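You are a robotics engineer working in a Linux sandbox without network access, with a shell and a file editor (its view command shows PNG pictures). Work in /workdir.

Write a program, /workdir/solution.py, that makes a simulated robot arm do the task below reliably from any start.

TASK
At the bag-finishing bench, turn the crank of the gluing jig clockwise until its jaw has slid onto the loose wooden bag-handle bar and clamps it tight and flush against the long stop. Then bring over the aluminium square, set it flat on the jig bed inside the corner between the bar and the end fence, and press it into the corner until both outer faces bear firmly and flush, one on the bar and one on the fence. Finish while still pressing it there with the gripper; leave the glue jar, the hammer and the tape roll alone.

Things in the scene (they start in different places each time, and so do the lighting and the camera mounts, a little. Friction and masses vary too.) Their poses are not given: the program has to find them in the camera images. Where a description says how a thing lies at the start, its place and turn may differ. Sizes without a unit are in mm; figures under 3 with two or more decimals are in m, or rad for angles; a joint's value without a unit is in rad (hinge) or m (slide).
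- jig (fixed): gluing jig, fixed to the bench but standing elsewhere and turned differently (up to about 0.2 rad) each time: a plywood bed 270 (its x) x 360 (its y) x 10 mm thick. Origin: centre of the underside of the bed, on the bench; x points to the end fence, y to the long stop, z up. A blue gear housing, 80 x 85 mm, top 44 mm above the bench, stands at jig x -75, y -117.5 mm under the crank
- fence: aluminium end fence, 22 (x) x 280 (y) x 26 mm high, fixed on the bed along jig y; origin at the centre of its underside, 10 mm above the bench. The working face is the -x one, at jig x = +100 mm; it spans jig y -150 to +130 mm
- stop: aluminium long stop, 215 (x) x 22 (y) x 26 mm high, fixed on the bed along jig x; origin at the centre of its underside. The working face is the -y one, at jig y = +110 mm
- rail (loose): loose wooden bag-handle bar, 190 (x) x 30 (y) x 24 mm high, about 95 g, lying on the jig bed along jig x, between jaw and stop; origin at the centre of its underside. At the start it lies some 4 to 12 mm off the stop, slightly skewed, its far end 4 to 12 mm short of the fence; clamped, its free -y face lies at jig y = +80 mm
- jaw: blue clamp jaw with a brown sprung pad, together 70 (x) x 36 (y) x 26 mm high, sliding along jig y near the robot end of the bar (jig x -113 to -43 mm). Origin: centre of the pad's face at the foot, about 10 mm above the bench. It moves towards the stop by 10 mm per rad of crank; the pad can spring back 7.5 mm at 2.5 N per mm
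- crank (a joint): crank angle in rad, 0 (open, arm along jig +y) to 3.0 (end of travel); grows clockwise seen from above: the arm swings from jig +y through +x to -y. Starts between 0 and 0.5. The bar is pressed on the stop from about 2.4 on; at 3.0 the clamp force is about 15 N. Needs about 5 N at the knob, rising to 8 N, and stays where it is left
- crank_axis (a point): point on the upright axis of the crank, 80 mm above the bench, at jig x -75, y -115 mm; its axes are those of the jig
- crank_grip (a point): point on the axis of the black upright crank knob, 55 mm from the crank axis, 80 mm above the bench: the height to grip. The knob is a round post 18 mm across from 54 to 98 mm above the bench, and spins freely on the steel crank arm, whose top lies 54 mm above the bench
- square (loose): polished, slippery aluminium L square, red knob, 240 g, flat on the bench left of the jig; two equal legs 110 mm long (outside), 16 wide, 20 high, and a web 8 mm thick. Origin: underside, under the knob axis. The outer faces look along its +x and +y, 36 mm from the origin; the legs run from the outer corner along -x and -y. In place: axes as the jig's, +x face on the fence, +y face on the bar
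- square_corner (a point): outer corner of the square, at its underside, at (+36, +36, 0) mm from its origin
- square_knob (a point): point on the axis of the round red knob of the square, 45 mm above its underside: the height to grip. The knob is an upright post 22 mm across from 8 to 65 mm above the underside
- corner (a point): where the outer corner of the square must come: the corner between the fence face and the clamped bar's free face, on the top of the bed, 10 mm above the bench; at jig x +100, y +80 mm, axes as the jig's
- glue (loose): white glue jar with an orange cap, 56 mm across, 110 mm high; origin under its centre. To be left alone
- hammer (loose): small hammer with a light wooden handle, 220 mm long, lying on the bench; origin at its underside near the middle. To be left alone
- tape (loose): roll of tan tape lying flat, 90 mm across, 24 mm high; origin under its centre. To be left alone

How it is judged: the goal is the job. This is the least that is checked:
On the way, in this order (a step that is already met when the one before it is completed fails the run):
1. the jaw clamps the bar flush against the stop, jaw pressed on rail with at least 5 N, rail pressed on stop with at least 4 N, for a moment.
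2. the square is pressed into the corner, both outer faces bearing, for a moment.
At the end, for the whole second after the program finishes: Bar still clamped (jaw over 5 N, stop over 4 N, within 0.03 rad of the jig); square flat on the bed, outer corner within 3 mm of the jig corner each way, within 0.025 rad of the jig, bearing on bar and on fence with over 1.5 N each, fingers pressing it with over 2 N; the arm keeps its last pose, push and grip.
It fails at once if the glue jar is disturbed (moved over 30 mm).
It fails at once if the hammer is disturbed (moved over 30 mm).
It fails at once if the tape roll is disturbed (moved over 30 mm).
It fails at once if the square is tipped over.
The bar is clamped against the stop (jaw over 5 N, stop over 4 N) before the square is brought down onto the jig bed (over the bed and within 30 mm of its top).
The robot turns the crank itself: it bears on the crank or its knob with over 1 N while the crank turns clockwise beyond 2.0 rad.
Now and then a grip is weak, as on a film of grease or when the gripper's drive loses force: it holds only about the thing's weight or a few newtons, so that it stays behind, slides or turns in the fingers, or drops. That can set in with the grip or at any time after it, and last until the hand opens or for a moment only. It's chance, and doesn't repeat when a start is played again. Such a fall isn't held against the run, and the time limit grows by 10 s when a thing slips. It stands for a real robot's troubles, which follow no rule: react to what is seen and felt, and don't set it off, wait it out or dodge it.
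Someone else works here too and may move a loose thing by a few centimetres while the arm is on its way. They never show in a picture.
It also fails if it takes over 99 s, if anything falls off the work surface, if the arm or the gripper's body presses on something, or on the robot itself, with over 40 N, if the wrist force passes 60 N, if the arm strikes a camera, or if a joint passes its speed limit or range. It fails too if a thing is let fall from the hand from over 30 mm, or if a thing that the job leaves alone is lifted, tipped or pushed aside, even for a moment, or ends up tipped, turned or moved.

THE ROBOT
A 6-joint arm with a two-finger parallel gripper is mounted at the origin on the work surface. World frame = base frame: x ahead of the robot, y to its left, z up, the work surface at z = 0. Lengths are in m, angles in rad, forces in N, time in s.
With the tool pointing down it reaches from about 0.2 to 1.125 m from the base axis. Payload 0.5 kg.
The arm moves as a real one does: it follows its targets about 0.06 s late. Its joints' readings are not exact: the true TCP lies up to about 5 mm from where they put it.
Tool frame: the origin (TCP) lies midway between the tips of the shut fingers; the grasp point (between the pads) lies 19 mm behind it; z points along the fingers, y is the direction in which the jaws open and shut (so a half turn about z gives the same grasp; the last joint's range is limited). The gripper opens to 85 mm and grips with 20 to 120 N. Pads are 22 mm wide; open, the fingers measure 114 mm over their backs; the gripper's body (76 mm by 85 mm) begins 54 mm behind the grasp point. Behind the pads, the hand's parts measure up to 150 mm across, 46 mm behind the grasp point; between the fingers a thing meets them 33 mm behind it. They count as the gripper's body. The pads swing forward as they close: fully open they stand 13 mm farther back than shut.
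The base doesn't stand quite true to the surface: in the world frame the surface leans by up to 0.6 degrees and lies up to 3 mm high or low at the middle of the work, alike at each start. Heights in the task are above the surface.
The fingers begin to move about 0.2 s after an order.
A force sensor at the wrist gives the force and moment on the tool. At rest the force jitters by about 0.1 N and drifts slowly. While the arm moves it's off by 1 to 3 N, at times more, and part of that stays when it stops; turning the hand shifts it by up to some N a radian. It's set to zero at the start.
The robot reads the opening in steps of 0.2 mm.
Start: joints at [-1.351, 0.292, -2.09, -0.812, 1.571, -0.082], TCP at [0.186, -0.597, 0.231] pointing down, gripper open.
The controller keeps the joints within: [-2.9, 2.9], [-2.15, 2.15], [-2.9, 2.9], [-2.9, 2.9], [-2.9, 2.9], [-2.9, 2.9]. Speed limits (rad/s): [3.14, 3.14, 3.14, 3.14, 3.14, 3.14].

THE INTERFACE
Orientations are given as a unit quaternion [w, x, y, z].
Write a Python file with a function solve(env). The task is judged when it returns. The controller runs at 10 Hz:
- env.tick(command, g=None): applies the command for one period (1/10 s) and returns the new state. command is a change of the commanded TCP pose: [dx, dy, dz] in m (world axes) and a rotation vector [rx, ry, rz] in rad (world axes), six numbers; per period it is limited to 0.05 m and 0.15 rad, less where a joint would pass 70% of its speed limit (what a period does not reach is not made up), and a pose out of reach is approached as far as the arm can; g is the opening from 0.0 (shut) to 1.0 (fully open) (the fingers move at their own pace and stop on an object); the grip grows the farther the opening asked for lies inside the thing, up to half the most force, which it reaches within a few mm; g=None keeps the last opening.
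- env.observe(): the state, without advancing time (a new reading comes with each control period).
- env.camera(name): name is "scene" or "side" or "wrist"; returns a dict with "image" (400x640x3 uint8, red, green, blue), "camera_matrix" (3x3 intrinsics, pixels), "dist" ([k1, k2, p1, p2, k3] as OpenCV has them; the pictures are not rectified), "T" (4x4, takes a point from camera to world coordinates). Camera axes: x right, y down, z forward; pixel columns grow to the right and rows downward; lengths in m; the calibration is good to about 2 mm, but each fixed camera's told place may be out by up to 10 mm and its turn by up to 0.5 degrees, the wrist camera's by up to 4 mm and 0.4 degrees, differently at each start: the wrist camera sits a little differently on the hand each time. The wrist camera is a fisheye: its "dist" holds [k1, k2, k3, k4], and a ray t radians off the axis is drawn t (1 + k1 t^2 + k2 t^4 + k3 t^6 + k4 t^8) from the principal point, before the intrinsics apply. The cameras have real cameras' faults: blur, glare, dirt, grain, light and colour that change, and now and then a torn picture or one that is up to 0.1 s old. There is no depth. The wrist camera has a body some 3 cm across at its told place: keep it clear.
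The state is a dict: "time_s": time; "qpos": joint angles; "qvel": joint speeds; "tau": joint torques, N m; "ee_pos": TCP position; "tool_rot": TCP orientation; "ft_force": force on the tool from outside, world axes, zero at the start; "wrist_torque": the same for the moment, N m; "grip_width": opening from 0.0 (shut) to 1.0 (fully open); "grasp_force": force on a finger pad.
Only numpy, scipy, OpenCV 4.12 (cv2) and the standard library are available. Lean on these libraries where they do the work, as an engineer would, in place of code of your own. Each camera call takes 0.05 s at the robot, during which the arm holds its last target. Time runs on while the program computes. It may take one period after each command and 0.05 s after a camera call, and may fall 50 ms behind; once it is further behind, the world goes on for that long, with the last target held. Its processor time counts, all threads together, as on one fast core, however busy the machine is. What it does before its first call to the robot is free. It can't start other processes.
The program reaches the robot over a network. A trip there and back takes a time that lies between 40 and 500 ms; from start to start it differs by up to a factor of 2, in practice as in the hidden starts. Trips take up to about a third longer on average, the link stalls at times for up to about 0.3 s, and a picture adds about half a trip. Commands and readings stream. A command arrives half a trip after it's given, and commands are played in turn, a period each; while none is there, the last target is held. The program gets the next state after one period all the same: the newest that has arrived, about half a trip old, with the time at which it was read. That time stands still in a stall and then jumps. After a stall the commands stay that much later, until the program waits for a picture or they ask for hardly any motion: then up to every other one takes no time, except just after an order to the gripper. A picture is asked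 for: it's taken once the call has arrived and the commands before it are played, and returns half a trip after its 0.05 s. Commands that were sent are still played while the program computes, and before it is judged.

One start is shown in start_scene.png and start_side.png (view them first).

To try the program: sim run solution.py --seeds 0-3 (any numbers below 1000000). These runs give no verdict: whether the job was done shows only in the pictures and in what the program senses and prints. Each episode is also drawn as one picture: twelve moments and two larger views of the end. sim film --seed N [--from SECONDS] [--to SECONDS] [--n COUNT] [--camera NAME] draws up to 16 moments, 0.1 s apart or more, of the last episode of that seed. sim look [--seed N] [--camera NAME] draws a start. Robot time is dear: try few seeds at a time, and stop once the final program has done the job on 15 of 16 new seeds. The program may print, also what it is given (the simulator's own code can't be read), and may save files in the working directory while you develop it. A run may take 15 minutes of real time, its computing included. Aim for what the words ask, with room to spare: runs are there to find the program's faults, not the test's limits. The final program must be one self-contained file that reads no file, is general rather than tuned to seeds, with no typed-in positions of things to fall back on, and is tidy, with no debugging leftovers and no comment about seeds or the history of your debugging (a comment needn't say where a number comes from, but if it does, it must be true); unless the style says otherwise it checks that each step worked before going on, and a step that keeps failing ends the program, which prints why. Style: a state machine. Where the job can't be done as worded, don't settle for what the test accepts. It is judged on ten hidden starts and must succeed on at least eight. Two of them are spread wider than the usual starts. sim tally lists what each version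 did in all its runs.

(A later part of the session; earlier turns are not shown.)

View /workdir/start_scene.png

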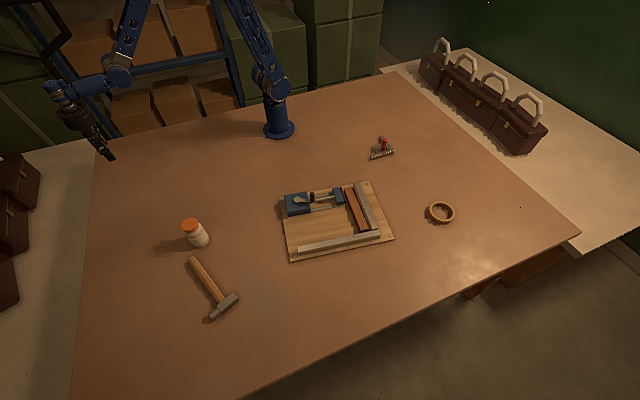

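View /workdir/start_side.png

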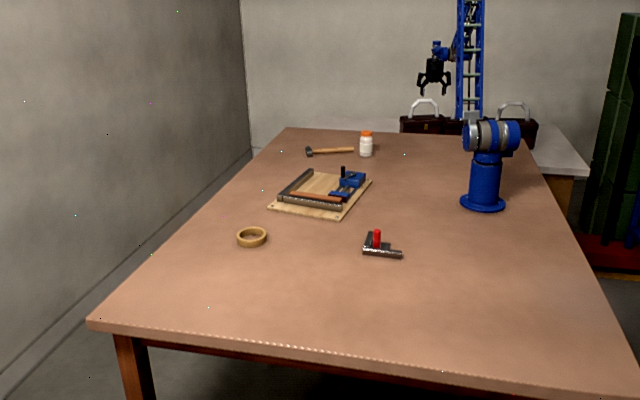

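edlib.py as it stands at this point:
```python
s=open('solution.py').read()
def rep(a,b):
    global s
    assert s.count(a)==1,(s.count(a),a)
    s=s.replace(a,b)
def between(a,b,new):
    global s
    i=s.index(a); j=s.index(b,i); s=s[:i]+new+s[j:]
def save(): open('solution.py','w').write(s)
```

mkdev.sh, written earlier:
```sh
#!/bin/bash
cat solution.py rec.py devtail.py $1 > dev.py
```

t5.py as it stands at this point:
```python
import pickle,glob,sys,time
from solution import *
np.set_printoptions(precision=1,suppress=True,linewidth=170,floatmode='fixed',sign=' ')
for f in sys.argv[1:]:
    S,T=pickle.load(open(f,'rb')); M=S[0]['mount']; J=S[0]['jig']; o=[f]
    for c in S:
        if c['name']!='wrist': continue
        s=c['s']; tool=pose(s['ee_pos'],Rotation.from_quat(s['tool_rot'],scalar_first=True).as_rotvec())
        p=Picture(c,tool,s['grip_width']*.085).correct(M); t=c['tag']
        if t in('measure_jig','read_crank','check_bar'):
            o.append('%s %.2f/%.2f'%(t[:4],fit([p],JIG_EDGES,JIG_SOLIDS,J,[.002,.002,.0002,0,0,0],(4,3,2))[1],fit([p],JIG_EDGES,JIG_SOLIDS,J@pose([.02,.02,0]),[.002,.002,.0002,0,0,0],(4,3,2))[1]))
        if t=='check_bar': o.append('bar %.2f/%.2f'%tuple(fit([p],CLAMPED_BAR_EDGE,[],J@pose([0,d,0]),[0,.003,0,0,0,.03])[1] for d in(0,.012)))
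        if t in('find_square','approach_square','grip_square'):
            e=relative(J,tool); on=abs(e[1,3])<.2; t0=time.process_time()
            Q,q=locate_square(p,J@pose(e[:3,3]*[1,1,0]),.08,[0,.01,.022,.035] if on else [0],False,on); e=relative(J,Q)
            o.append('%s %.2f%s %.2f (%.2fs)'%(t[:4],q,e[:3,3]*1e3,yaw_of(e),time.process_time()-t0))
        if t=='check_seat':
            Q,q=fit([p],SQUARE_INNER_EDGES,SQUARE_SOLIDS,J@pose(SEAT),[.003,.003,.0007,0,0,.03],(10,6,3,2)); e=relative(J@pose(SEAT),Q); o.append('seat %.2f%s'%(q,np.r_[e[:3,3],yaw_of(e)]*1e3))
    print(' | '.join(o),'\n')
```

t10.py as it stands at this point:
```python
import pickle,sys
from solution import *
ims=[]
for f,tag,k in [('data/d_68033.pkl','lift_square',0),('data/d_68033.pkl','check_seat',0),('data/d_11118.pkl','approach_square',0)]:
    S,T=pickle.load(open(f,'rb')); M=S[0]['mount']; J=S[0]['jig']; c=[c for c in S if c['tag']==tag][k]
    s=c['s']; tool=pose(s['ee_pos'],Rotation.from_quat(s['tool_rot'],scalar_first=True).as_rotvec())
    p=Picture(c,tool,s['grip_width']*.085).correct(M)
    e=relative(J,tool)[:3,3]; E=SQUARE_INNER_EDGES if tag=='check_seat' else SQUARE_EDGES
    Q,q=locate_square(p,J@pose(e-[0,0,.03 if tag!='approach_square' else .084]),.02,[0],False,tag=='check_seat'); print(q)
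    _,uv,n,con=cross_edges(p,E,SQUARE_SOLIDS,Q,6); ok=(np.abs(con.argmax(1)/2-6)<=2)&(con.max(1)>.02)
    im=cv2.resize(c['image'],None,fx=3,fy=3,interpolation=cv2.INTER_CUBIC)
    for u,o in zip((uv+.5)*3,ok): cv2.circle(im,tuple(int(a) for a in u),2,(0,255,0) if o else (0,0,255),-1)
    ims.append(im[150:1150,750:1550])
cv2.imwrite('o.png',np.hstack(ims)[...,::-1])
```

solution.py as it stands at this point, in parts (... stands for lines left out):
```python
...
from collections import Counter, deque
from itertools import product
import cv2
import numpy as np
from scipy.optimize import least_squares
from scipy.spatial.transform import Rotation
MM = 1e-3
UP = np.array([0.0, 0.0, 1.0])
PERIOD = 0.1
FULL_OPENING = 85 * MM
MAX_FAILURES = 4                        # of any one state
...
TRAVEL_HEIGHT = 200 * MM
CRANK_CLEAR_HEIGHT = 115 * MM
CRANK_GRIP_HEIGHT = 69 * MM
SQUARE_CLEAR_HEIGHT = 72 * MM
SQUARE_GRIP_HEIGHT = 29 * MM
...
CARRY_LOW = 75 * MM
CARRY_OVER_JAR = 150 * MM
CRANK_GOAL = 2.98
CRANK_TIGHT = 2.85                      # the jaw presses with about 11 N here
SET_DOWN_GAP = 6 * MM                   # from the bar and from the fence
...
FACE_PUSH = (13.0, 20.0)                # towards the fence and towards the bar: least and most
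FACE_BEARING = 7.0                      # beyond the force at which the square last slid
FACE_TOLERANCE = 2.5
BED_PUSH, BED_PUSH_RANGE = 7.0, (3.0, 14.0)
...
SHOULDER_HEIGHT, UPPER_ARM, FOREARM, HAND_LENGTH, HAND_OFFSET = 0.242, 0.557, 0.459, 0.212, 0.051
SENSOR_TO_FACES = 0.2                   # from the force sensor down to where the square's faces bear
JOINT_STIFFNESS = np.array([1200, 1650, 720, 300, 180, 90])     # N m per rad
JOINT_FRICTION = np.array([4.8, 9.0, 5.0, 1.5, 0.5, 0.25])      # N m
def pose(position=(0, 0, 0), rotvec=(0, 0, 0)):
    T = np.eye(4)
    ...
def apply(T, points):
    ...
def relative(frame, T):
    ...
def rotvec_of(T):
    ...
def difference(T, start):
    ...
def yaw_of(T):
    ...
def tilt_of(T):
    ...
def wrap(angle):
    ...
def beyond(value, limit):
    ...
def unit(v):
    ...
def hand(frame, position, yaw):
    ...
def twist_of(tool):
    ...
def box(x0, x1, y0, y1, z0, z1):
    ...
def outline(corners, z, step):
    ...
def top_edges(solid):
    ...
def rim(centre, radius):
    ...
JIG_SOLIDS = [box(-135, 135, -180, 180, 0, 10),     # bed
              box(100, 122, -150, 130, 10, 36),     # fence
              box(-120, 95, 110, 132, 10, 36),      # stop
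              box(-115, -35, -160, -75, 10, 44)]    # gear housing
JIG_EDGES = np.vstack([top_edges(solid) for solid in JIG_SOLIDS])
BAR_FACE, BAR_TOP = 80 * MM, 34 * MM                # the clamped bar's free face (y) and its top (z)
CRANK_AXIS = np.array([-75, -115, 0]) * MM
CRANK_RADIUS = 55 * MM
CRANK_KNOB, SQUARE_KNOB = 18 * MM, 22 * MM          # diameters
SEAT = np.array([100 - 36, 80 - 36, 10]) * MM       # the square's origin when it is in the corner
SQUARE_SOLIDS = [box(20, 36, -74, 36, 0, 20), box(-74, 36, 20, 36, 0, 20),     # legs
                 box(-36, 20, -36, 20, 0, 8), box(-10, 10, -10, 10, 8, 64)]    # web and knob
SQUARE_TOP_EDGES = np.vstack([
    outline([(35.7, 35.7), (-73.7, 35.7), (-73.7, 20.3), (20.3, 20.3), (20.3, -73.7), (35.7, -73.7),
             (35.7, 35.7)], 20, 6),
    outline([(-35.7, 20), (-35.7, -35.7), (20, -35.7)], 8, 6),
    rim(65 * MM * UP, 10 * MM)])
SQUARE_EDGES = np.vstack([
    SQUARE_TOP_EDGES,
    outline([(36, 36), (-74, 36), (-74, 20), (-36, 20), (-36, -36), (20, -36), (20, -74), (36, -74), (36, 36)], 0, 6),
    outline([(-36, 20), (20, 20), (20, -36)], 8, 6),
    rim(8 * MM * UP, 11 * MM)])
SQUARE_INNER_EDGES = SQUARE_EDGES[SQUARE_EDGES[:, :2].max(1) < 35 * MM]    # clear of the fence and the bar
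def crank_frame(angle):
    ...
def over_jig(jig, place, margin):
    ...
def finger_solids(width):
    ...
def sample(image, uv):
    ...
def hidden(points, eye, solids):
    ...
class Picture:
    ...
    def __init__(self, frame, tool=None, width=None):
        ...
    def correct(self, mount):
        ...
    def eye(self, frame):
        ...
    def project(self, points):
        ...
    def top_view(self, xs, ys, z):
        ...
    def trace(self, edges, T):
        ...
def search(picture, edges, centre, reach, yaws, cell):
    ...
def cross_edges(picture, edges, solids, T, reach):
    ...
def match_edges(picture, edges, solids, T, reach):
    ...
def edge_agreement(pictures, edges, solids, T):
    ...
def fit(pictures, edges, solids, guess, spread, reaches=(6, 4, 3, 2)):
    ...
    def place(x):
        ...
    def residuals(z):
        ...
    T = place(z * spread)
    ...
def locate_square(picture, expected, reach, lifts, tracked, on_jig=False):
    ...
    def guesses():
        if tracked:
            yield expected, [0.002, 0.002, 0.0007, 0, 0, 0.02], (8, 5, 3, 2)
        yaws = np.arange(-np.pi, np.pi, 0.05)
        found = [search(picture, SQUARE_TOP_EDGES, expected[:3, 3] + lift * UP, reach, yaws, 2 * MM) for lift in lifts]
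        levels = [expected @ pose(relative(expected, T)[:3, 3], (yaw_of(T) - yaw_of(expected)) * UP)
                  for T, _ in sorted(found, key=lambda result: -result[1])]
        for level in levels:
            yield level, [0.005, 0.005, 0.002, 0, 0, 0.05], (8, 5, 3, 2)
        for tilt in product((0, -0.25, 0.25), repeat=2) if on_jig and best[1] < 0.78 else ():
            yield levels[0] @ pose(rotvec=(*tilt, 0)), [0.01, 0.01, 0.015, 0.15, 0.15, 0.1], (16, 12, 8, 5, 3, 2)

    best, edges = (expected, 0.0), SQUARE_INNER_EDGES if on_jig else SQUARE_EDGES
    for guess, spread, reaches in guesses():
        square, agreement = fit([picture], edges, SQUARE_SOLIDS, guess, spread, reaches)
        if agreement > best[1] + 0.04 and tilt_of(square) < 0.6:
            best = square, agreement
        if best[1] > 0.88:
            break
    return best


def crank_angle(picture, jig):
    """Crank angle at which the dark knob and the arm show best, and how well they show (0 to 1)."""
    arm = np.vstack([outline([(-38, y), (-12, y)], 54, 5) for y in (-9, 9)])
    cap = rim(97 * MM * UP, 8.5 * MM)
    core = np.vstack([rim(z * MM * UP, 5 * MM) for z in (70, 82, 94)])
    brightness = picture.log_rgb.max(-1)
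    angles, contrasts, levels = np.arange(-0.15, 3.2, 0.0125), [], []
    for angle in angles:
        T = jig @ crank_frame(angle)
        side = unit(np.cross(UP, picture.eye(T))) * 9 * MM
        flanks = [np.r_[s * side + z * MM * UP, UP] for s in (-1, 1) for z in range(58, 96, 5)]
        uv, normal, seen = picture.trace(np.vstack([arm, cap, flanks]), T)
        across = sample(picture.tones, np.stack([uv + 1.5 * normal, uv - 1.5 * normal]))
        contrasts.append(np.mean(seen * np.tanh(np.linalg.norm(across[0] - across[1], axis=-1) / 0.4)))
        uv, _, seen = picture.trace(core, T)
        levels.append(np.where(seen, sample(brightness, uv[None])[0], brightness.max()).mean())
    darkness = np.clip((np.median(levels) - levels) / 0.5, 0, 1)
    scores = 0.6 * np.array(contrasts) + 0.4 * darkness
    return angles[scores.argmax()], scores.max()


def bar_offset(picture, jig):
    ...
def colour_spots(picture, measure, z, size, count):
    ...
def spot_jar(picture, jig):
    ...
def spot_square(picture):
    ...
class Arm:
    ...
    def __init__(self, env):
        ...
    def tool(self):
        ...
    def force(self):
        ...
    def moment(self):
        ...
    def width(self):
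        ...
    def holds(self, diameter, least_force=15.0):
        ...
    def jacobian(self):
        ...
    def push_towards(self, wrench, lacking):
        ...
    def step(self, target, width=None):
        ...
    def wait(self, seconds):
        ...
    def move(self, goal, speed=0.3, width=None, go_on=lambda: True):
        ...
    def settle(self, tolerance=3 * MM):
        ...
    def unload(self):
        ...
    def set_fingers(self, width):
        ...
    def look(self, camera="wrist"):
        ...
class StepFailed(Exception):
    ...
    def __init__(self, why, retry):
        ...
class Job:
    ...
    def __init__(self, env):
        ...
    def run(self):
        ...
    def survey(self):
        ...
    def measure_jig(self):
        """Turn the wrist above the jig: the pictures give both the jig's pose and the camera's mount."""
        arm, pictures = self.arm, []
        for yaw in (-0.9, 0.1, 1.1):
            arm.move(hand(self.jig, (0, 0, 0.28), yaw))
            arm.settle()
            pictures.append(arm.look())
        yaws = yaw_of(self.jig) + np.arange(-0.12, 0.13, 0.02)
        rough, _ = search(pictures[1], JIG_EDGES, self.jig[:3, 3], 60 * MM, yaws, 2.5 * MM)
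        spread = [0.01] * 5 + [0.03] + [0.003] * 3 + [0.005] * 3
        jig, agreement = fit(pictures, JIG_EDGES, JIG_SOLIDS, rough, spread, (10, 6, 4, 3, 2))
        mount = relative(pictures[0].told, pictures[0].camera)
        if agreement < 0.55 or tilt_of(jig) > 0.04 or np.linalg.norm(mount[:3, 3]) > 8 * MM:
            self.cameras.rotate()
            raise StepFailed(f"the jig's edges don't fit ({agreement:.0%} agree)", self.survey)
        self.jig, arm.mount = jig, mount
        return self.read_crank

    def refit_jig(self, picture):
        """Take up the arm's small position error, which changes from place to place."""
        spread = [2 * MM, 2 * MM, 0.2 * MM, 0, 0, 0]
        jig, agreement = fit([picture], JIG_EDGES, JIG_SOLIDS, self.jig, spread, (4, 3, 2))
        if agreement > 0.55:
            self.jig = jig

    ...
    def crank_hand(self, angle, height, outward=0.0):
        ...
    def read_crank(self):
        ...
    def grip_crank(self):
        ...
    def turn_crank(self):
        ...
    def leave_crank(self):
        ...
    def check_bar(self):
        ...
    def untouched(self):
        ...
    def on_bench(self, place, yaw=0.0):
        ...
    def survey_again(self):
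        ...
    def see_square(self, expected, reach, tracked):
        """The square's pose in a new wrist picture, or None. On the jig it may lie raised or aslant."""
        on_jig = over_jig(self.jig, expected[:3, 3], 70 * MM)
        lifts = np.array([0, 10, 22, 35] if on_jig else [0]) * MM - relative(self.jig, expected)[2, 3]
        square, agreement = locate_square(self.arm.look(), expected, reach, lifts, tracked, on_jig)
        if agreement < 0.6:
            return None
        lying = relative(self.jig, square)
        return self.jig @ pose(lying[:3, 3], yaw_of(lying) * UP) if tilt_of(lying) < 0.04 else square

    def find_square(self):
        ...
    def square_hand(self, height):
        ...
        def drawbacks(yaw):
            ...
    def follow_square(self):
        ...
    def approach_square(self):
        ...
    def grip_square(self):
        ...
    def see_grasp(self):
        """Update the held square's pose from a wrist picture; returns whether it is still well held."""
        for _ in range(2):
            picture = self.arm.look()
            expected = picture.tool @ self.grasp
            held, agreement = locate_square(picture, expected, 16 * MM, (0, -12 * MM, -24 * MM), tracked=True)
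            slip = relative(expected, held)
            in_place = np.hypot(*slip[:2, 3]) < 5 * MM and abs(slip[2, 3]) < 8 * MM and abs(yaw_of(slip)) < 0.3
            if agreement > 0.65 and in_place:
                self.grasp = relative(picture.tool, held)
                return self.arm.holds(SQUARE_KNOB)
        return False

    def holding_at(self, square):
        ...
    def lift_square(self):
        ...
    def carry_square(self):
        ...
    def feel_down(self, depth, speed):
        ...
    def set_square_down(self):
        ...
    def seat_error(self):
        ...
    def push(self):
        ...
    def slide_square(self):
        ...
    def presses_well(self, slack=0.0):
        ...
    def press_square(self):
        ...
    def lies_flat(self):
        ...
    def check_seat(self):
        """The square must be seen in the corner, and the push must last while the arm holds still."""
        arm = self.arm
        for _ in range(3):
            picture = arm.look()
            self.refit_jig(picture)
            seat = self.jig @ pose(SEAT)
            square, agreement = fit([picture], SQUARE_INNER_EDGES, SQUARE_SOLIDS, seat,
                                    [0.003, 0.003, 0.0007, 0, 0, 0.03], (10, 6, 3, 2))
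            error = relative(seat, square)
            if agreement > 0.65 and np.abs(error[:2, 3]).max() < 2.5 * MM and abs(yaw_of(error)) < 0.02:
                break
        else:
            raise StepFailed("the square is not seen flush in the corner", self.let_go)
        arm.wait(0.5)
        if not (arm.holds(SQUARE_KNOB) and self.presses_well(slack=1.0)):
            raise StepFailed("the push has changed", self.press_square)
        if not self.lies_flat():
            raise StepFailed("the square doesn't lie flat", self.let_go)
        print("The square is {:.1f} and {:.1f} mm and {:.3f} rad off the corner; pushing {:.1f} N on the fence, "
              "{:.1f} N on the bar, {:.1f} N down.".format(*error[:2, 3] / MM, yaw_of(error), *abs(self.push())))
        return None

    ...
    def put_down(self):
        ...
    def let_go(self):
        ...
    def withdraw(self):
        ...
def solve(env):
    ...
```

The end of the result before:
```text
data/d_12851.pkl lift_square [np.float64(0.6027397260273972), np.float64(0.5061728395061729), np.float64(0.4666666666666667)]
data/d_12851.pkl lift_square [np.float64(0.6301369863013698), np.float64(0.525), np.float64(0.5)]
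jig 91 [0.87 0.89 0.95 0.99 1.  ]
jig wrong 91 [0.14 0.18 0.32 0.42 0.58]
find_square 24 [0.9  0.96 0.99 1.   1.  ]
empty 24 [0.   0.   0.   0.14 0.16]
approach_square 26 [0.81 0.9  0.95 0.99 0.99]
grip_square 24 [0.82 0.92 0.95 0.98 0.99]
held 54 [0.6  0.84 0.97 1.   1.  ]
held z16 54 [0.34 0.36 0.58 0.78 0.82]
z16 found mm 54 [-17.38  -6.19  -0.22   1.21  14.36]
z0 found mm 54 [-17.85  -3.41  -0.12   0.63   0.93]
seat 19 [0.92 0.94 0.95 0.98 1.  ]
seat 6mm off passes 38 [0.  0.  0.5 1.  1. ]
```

```bash
cd /workdir; cat > ed12.py <<'E'
from edlib import *
rep('''def crank_angle(''','''def seated_square(picture, seat):
    """The square's pose relative to its seat, and its edge agreement; poses short of the corner compete."""
    square, agreement = max(
        (fit([picture], SQUARE_INNER_EDGES, SQUARE_SOLIDS, seat @ pose((x, y, 0)), [0.003, 0.003, 0.0007, 0, 0, 0.03],
             (8, 5, 3, 2)) for x, y in product((0, -5 * MM), repeat=2)), key=lambda result: result[1])
    return relative(seat, square), agreement


def crank_angle(''')
between("            seat = self.jig @ pose(SEAT)\n            square","            if agreement > 0.65 and np.abs(error",'''            error, agreement = seated_square(picture, self.jig @ pose(SEAT))
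''')
rep("agreement > 0.65 and np.abs(error","agreement > 0.7 and np.abs(error")
rep("agreement > 0.65 and in_place","agreement > 0.7 and in_place")
rep("if agreement < 0.6:","if agreement < 0.65:")
rep("best[1] < 0.78","best[1] < 0.85")
rep("best[1] > 0.88","best[1] > 0.9")
rep("if agreement < 0.55 or","if agreement < 0.65 or")
rep("if agreement > 0.55:","if agreement > 0.65:")
save()
E
python3 ed12.py; cat > t12.py <<'E'
import pickle,glob
from solution import *
np.set_printoptions(precision=1,suppress=True,linewidth=170,floatmode='fixed',sign=' ')
for f in sorted(glob.glob('data/d_*')):
    S,T=pickle.load(open(f,'rb')); M=S[0]['mount']; J=S[0]['jig']; c=S[-1]
    if c['tag']!='check_seat': continue
    s=c['s']; tool=pose(s['ee_pos'],Rotation.from_quat(s['tool_rot'],scalar_first=True).as_rotvec())
    p=Picture(c,tool,s['grip_width']*.085).correct(M); o=f
    for d in([0,0,0],[.005,0,0],[0,.005,0]):
        e,a=seated_square(p,J@pose(SEAT+d)); o+=' %.2f %s'%(a,np.r_[e[:2,3],yaw_of(e)]*1e3)
    print(o)
E
python3 t12.py;  OMP_NUM_THREADS=1 python3 - <<'E'
import re,subprocess
s=open('/workdir/t5.py').read()
s=re.sub(r".*CLAMPED_BAR.*\n","",s); import sys; sys.argv=['','data/d_11118.pkl']; exec(s)
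E
```

```text
data/d_01910.pkl 0.94 [ 0.5  0.1  0.5] 0.94 [-4.5  0.1  0.5] 0.94 [ 0.5 -4.9  0.5]
data/d_06678.pkl 0.92 [-0.4  0.4 -6.3] 0.92 [-5.4  0.4 -6.3] 0.92 [-0.4 -4.6 -6.3]
data/d_11118.pkl 0.94 [-0.2 -0.0 -1.9] 0.94 [-5.2 -0.0 -1.9] 0.94 [-0.2 -5.0 -1.9]
data/d_12851.pkl 0.97 [ 0.2 -0.2  0.5] 0.97 [-4.8 -0.2  0.5] 0.97 [ 0.2 -5.2  0.5]
data/d_19783.pkl 0.95 [-0.1 -0.5 -3.1] 0.95 [-5.2 -0.5 -3.0] 0.95 [-0.1 -5.5 -3.1]
data/d_24608.pkl 0.95 [-0.4 -0.1 -0.7] 0.95 [-5.4 -0.1 -0.7] 0.95 [-0.4 -5.1 -0.7]
data/d_28297.pkl 0.94 [ 0.2  0.6 -9.4] 0.94 [-4.8  0.6 -9.4] 0.94 [ 0.2 -4.4 -9.4]
data/d_39199.pkl 0.97 [ 1.6 -0.3  2.9] 0.97 [-3.4 -0.3  3.0] 0.97 [ 1.6 -5.3  3.0]
data/d_49218.pkl 0.95 [ 0.6  0.8  5.1] 0.95 [-4.4  0.8  5.1] 0.95 [ 0.6 -4.2  5.1]
data/d_51453.pkl 0.95 [ 0.2 -0.1 -0.8] 0.95 [-4.8 -0.1 -0.8] 0.95 [ 0.2 -5.1 -0.8]
data/d_54469.pkl 0.95 [ 0.3  0.1 -8.6] 0.95 [-4.7  0.1 -8.5] 0.95 [ 0.3 -4.9 -8.5]
data/d_68033.pkl 0.98 [ 0.3 -0.0 -0.4] 0.98 [-4.7 -0.0 -0.4] 0.98 [ 0.3 -5.0 -0.4]
data/d_72624.pkl 0.94 [ 0.1  0.0 -9.1] 0.94 [-4.9  0.0 -9.1] 0.94 [ 0.1 -5.0 -9.1]
data/d_81737.pkl 0.94 [ 0.0 -0.3 -4.2] 0.94 [-5.0 -0.3 -4.1] 0.94 [ 0.0 -5.3 -4.2]
data/d_94640.pkl 0.97 [ 0.1  0.1  5.1] 0.97 [-4.9  0.1  5.1] 0.97 [ 0.1 -4.9  5.1]
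data/d_95893.pkl 1.00 [ 0.2  0.0 -0.9] 1.00 [-4.8  0.0 -0.9] 1.00 [ 0.2 -5.0 -0.9]
data/d_96361.pkl 0.97 [ 0.3  0.1 -1.2] 0.97 [-4.7  0.1 -1.2] 0.97 [ 0.3 -4.9 -1.2]
data/d_11118.pkl | meas 0.96/0.34 | meas 0.92/0.34 | meas 0.94/0.29 | read 0.98/0.21 | read 0.92/0.25 | read 0.99/0.24 | chec 0.98/0.41 | find 0.99[-73.6 397.4  -0.5] 0.93 (0.08s) | appr 0.94[-73.7 396.8  -1.4] 0.92 (0.08s) | grip 0.95[-74.0 396.6  -1.6] 0.93 (0.08s) | find 0.90[ 39.0  42.3  21.7] 0.35 (0.53s) | appr 0.97[ 38.8  41.6  21.7] 0.34 (0.47s) | grip 0.94[ 39.2  41.2  22.7] 0.35 (0.32s) | seat 0.94[-0.2 -0.0 -0.4 -1.8]
```

```bash
cd /workdir; md5sum solution.py; sim run solution.py --seeds 200-205 | grep -v drawn
```

```text
752eff14ff7c47b2a03abd88c460f2fd  solution.py
seed 200: ran (51.03 s, 0.95 s of it while the program computed)
  peaks (forces smoothed over 0.04 s; joint_speed as a share of its limit): {'wrist_N': 24.55, 'joint_speed': 0.41}
  printed:
    The bar is clamped, with the crank at 3.00 rad.
    The square is -0.3 and -0.7 mm and -0.004 rad off the corner; pushing 15.1 N on the fence, 12.6 N on the bar, 10.5 N down.
    Done at 49.6 s.
seed 201: ran (50.0 s, 0.98 s of it while the program computed)
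  peaks (forces smoothed over 0.04 s; joint_speed as a share of its limit): {'wrist_N': 28.02, 'joint_speed': 0.38}
  printed:
    The bar is clamped, with the crank at 3.00 rad.
    The square is 0.4 and 0.1 mm and -0.007 rad off the corner; pushing 15.1 N on the fence, 15.9 N on the bar, 12.4 N down.
    Done at 48.5 s.
seed 202: ran (49.78 s, 1.0 s of it while the program computed)
  peaks (forces smoothed over 0.04 s; joint_speed as a share of its limit): {'wrist_N': 17.79, 'joint_speed': 0.4}
  printed:
    The bar is clamped, with the crank at 2.98 rad.
    The square is 0.4 and 0.4 mm and -0.009 rad off the corner; pushing 10.8 N on the fence, 11.4 N on the bar, 4.3 N down.
    Done at 48.4 s.
seed 203: ran (55.35 s, 1.05 s of it while the program computed)
  peaks (forces smoothed over 0.04 s; joint_speed as a share of its limit): {'wrist_N': 21.27, 'joint_speed': 0.41}; upsets: ['square was moved 23 mm at 30.8 s']
  printed:
    The bar is clamped, with the crank at 3.01 rad.
    34.0 s, approach_square: the square has moved
    The square is 0.3 and 0.3 mm and -0.006 rad off the corner; pushing 12.2 N on the fence, 13.2 N on the bar, 7.2 N down.
    Done at 53.9 s.
seed 204: ran (49.98 s, 0.95 s of it while the program computed)
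  peaks (forces smoothed over 0.04 s; joint_speed as a share of its limit): {'wrist_N': 27.88, 'joint_speed': 0.39}
  printed:
    The bar is clamped, with the crank at 3.00 rad.
    The square is 0.5 and -0.3 mm and -0.001 rad off the corner; pushing 14.9 N on the fence, 14.9 N on the bar, 12.0 N down.
    Done at 48.6 s.
seed 205: ran (50.47 s, 0.91 s of it while the program computed)
  peaks (forces smoothed over 0.04 s; joint_speed as a share of its limit): {'wrist_N': 20.99, 'joint_speed': 0.41}; upsets: ['square was moved 21 mm at 27.7 s']
  printed:
    The bar is clamped, with the crank at 2.98 rad.
    The square is 0.5 and 0.2 mm and -0.006 rad off the corner; pushing 12.6 N on the fence, 12.2 N on the bar, 13.7 N down.
    Done at 49.0 s.
6 run
```

```bash
cd /workdir; sim run solution.py --seeds 206-210 | grep -v drawn
```

```text
seed 206: ran (48.88 s, 1.07 s of it while the program computed)
  peaks (forces smoothed over 0.04 s; joint_speed as a share of its limit): {'wrist_N': 17.85, 'joint_speed': 0.38}; upsets: ['square was moved 22 mm at 28.6 s']
  printed:
    The bar is clamped, with the crank at 3.00 rad.
    30.0 s, approach_square: the square has moved
    The square is 0.3 and -0.4 mm and -0.007 rad off the corner; pushing 11.2 N on the fence, 11.3 N on the bar, 6.2 N down.
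    Done at 47.5 s.
seed 207: ran (48.28 s, 0.96 s of it while the program computed)
  peaks (forces smoothed over 0.04 s; joint_speed as a share of its limit): {'wrist_N': 21.55, 'joint_speed': 0.49}; upsets: ['square was moved 16 mm at 26.6 s']
  printed:
    The bar is clamped, with the crank at 3.00 rad.
    The square is 0.1 and 0.5 mm and 0.004 rad off the corner; pushing 12.3 N on the fence, 13.2 N on the bar, 10.4 N down.
    Done at 46.9 s.
seed 208: ran (48.48 s, 0.94 s of it while the program computed)
  peaks (forces smoothed over 0.04 s; joint_speed as a share of its limit): {'wrist_N': 25.7, 'joint_speed': 0.49}
  printed:
    The bar is clamped, with the crank at 3.01 rad.
    The square is 0.2 and 0.1 mm and 0.002 rad off the corner; pushing 12.3 N on the fence, 13.3 N on the bar, 10.7 N down.
    Done at 47.0 s.
seed 209: ran (51.3 s, 0.97 s of it while the program computed)
  peaks (forces smoothed over 0.04 s; joint_speed as a share of its limit): {'wrist_N': 20.95, 'joint_speed': 0.42}
  printed:
    The bar is clamped, with the crank at 3.01 rad.
    The square is 0.4 and 0.1 mm and -0.007 rad off the corner; pushing 12.8 N on the fence, 11.1 N on the bar, 11.2 N down.
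    Done at 49.9 s.
seed 210: ran (51.44 s, 1.24 s of it while the program computed)
  peaks (forces smoothed over 0.04 s; joint_speed as a share of its limit): {'wrist_N': 29.63, 'joint_speed': 0.42}; upsets: ['square was moved 23 mm at 27.2 s']
  printed:
    The bar is clamped, with the crank at 3.00 rad.
    The square is 0.4 and -0.2 mm and -0.006 rad off the corner; pushing 13.5 N on the fence, 18.8 N on the bar, 8.6 N down.
    Done at 50.1 s.
5 run
```

```bash
cd /workdir; sim run solution.py --seeds 211-215 | grep -v drawn; sim tally solution.py; python3 - <<'E'
import cv2,glob,numpy as np
ims=[]
for s in range(200,216):
    i=cv2.imread(sorted(glob.glob(f'/workdir/pics/film_*_{s}.png'))[-1]); c=i[675:,:600].copy(); c=cv2.resize(c,(480,360),interpolation=cv2.INTER_AREA); cv2.putText(c,str(s),(400,25),0,.8,(0,255,0),2); ims.append(c)
cv2.imwrite('/workdir/o.png',np.vstack([np.hstack(ims[i:i+4]) for i in range(0,16,4)]))
E
```

View /workdir/o.png

```text
seed 211: ran (50.08 s, 0.92 s of it while the program computed)
  peaks (forces smoothed over 0.04 s; joint_speed as a share of its limit): {'wrist_N': 20.13, 'joint_speed': 0.39}; upsets: ['square was moved 22 mm at 28.1 s']
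  printed:
    The bar is clamped, with the crank at 2.98 rad.
    The square is 0.1 and 0.9 mm and -0.002 rad off the corner; pushing 14.3 N on the fence, 12.3 N on the bar, 9.6 N down.
    Done at 48.6 s.
seed 212: ran (50.03 s, 0.99 s of it while the program computed)
  peaks (forces smoothed over 0.04 s; joint_speed as a share of its limit): {'wrist_N': 18.79, 'joint_speed': 0.38}
  printed:
    The bar is clamped, with the crank at 2.99 rad.
    The square is 0.1 and -0.6 mm and -0.000 rad off the corner; pushing 12.1 N on the fence, 13.5 N on the bar, 5.2 N down.
    Done at 48.6 s.
seed 213: ran (49.67 s, 0.92 s of it while the program computed)
  peaks (forces smoothed over 0.04 s; joint_speed as a share of its limit): {'wrist_N': 18.66, 'joint_speed': 0.38}
  printed:
    26.8 s, check_bar: the bar is not seen flush against the stop
    The bar is clamped, with the crank at 2.96 rad.
    The square is 0.9 and 0.5 mm and -0.002 rad off the corner; pushing 12.5 N on the fence, 11.0 N on the bar, 9.2 N down.
    Done at 48.2 s.
seed 214: ran (30.67 s, 0.8 s of it while the program computed)
  peaks (forces smoothed over 0.04 s; joint_speed as a share of its limit): {'wrist_N': 19.42, 'joint_speed': 0.38}
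  printed:
    26.0 s, check_bar: the bar is not seen flush against the stop
    27.0 s, check_bar: the bar is not seen flush against the stop
    28.2 s, check_bar: the bar is not seen flush against the stop
    29.3 s, check_bar: the bar is not seen flush against the stop
    Giving up: check_bar failed 4 times.
seed 215: ran (48.68 s, 0.92 s of it while the program computed)
  peaks (forces smoothed over 0.04 s; joint_speed as a share of its limit): {'wrist_N': 22.48, 'joint_speed': 0.38}; upsets: ['square was moved 25 mm at 27.3 s']
  printed:
    The bar is clamped, with the crank at 3.00 rad.
    The square is 1.7 and -0.4 mm and -0.003 rad off the corner; pushing 16.1 N on the fence, 12.4 N on the bar, 11.8 N down.
    Done at 47.3 s.
5 run
versions 1-3: 5 runs
version 4, p2.py: 1 runs, on seeds 3; peak wrist force 30 N, highest fall 0 mm, largest shift of a thing to be left alone 0 mm
version 5, dev.py: 2 runs, on seeds 0-1; peak wrist force 19 N, highest fall 0 mm, largest shift of a thing to be left alone 0 mm
version 6, dev.py: 4 runs, on seeds 0,4-6; peak wrist force 41 N, highest fall 0 mm, largest shift of a thing to be left alone 0 mm
version 7, dev.py: 2 runs, on seeds 5-6; peak wrist force 21 N, highest fall 0 mm, largest shift of a thing to be left alone 0 mm
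version 8, dev.py: 4 runs, on seeds 7-10; peak wrist force 22 N, highest fall 0 mm, largest shift of a thing to be left alone 0 mm
version 9, dev.py: 4 runs, on seeds 7,9,11-12; peak wrist force 28 N, highest fall 0 mm, largest shift of a thing to be left alone 0 mm
version 10, dev.py: 1 runs, on seeds 13; peak wrist force 22 N, highest fall 35 mm, largest shift of a thing to be left alone 0 mm
version 11, dev.py: 4 runs, on seeds 14-17; peak wrist force 25 N, highest fall 0 mm, largest shift of a thing to be left alone 0 mm
version 12, solution.py: 6 runs, on seeds 100-105; peak wrist force 22 N, highest fall 0 mm, largest shift of a thing to be left alone 0 mm
version 13, dev.py: 1 runs, on seeds 101; peak wrist force 19 N, highest fall 0 mm, largest shift of a thing to be left alone 0 mm
version 14, dev.py: 1 runs, on seeds 100; peak wrist force 19 N, highest fall 0 mm, largest shift of a thing to be left alone 0 mm
version 15, solution.py as it stands: 16 runs, on seeds 200-215; peak wrist force 30 N, highest fall 0 mm, largest shift of a thing to be left alone 0 mm
```

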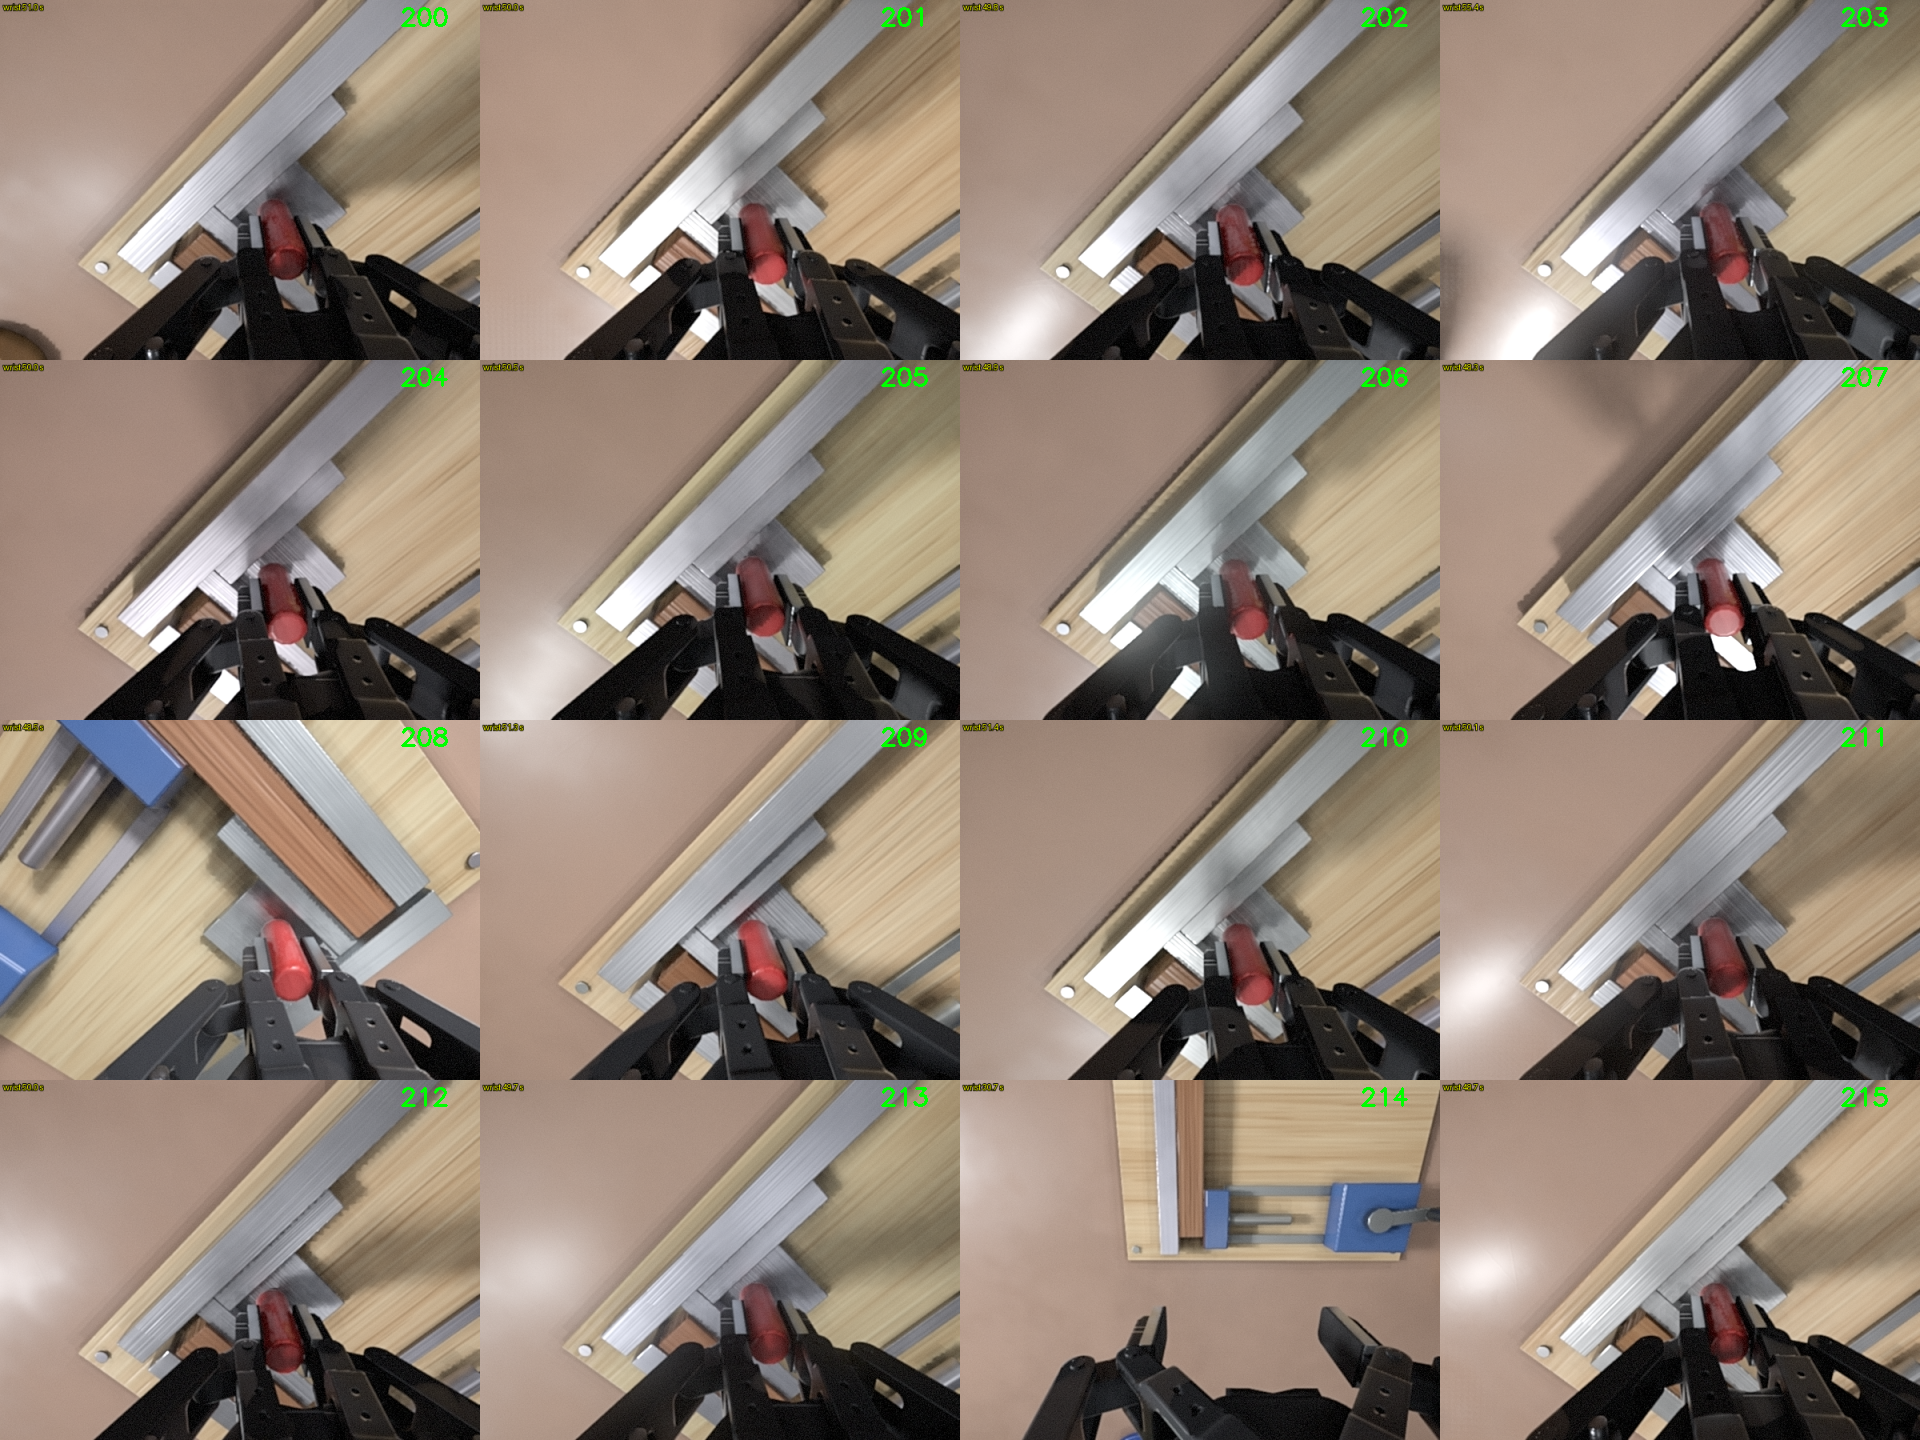

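```bash
cd /workdir; a=$(sim film --seed 214 --from 25.7 --to 29.2 --n 4 --camera wrist | awk '{print $2}'); cp $a pics/seed214_bar_check.png; mkdir -p dev && mv ed*.py t*.py p[012].py v0.py vis.py kin*.py mont.py rec.py inj.py dev.py devtail.py mkdev.sh o.png o1.png data dev/; rm -rf __pycache__; md5sum solution.py; grep -nE "open\(|pickle|seed" solution.py; ls
```

View /workdir/pics/seed214_bar_check.png

```text
752eff14ff7c47b2a03abd88c460f2fd  solution.py
dev
pics
solution.py
start_scene.png
start_side.png
```

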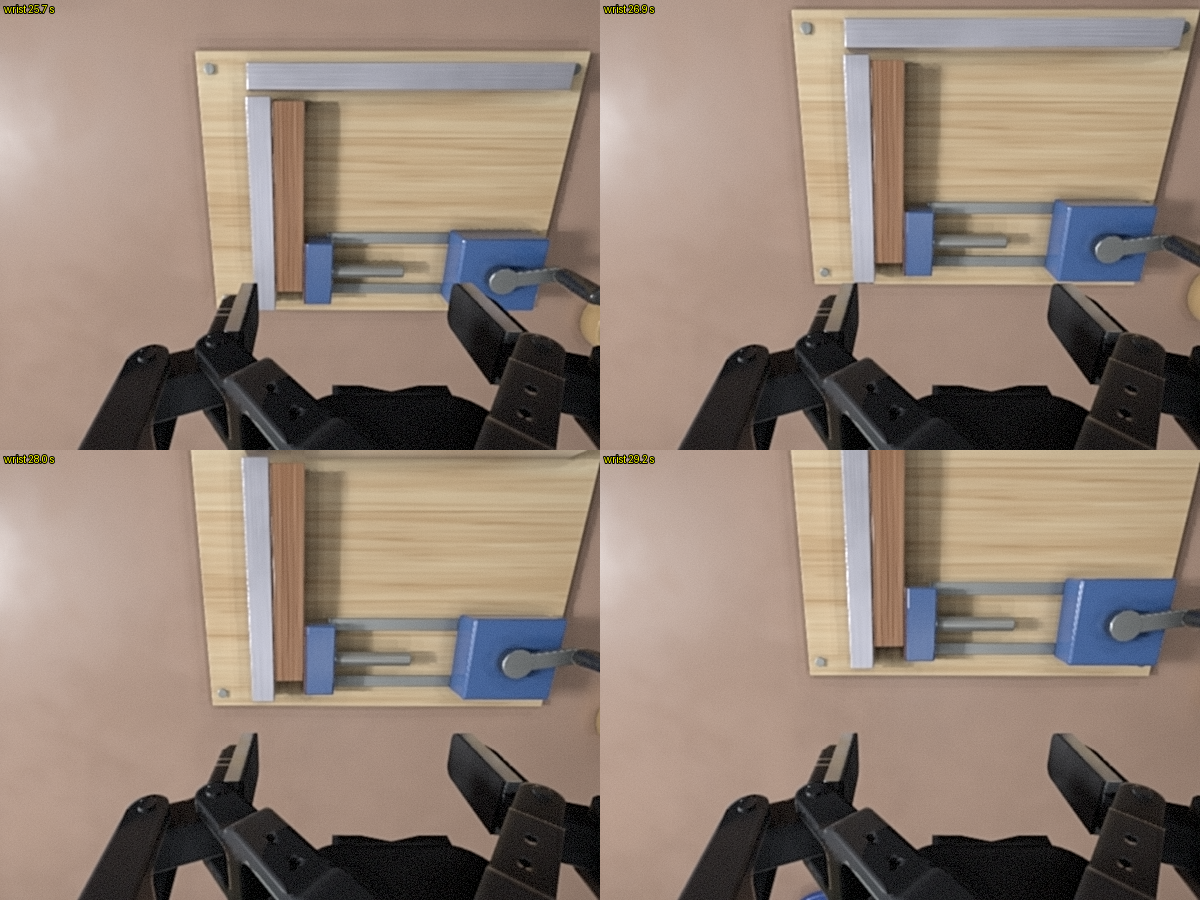

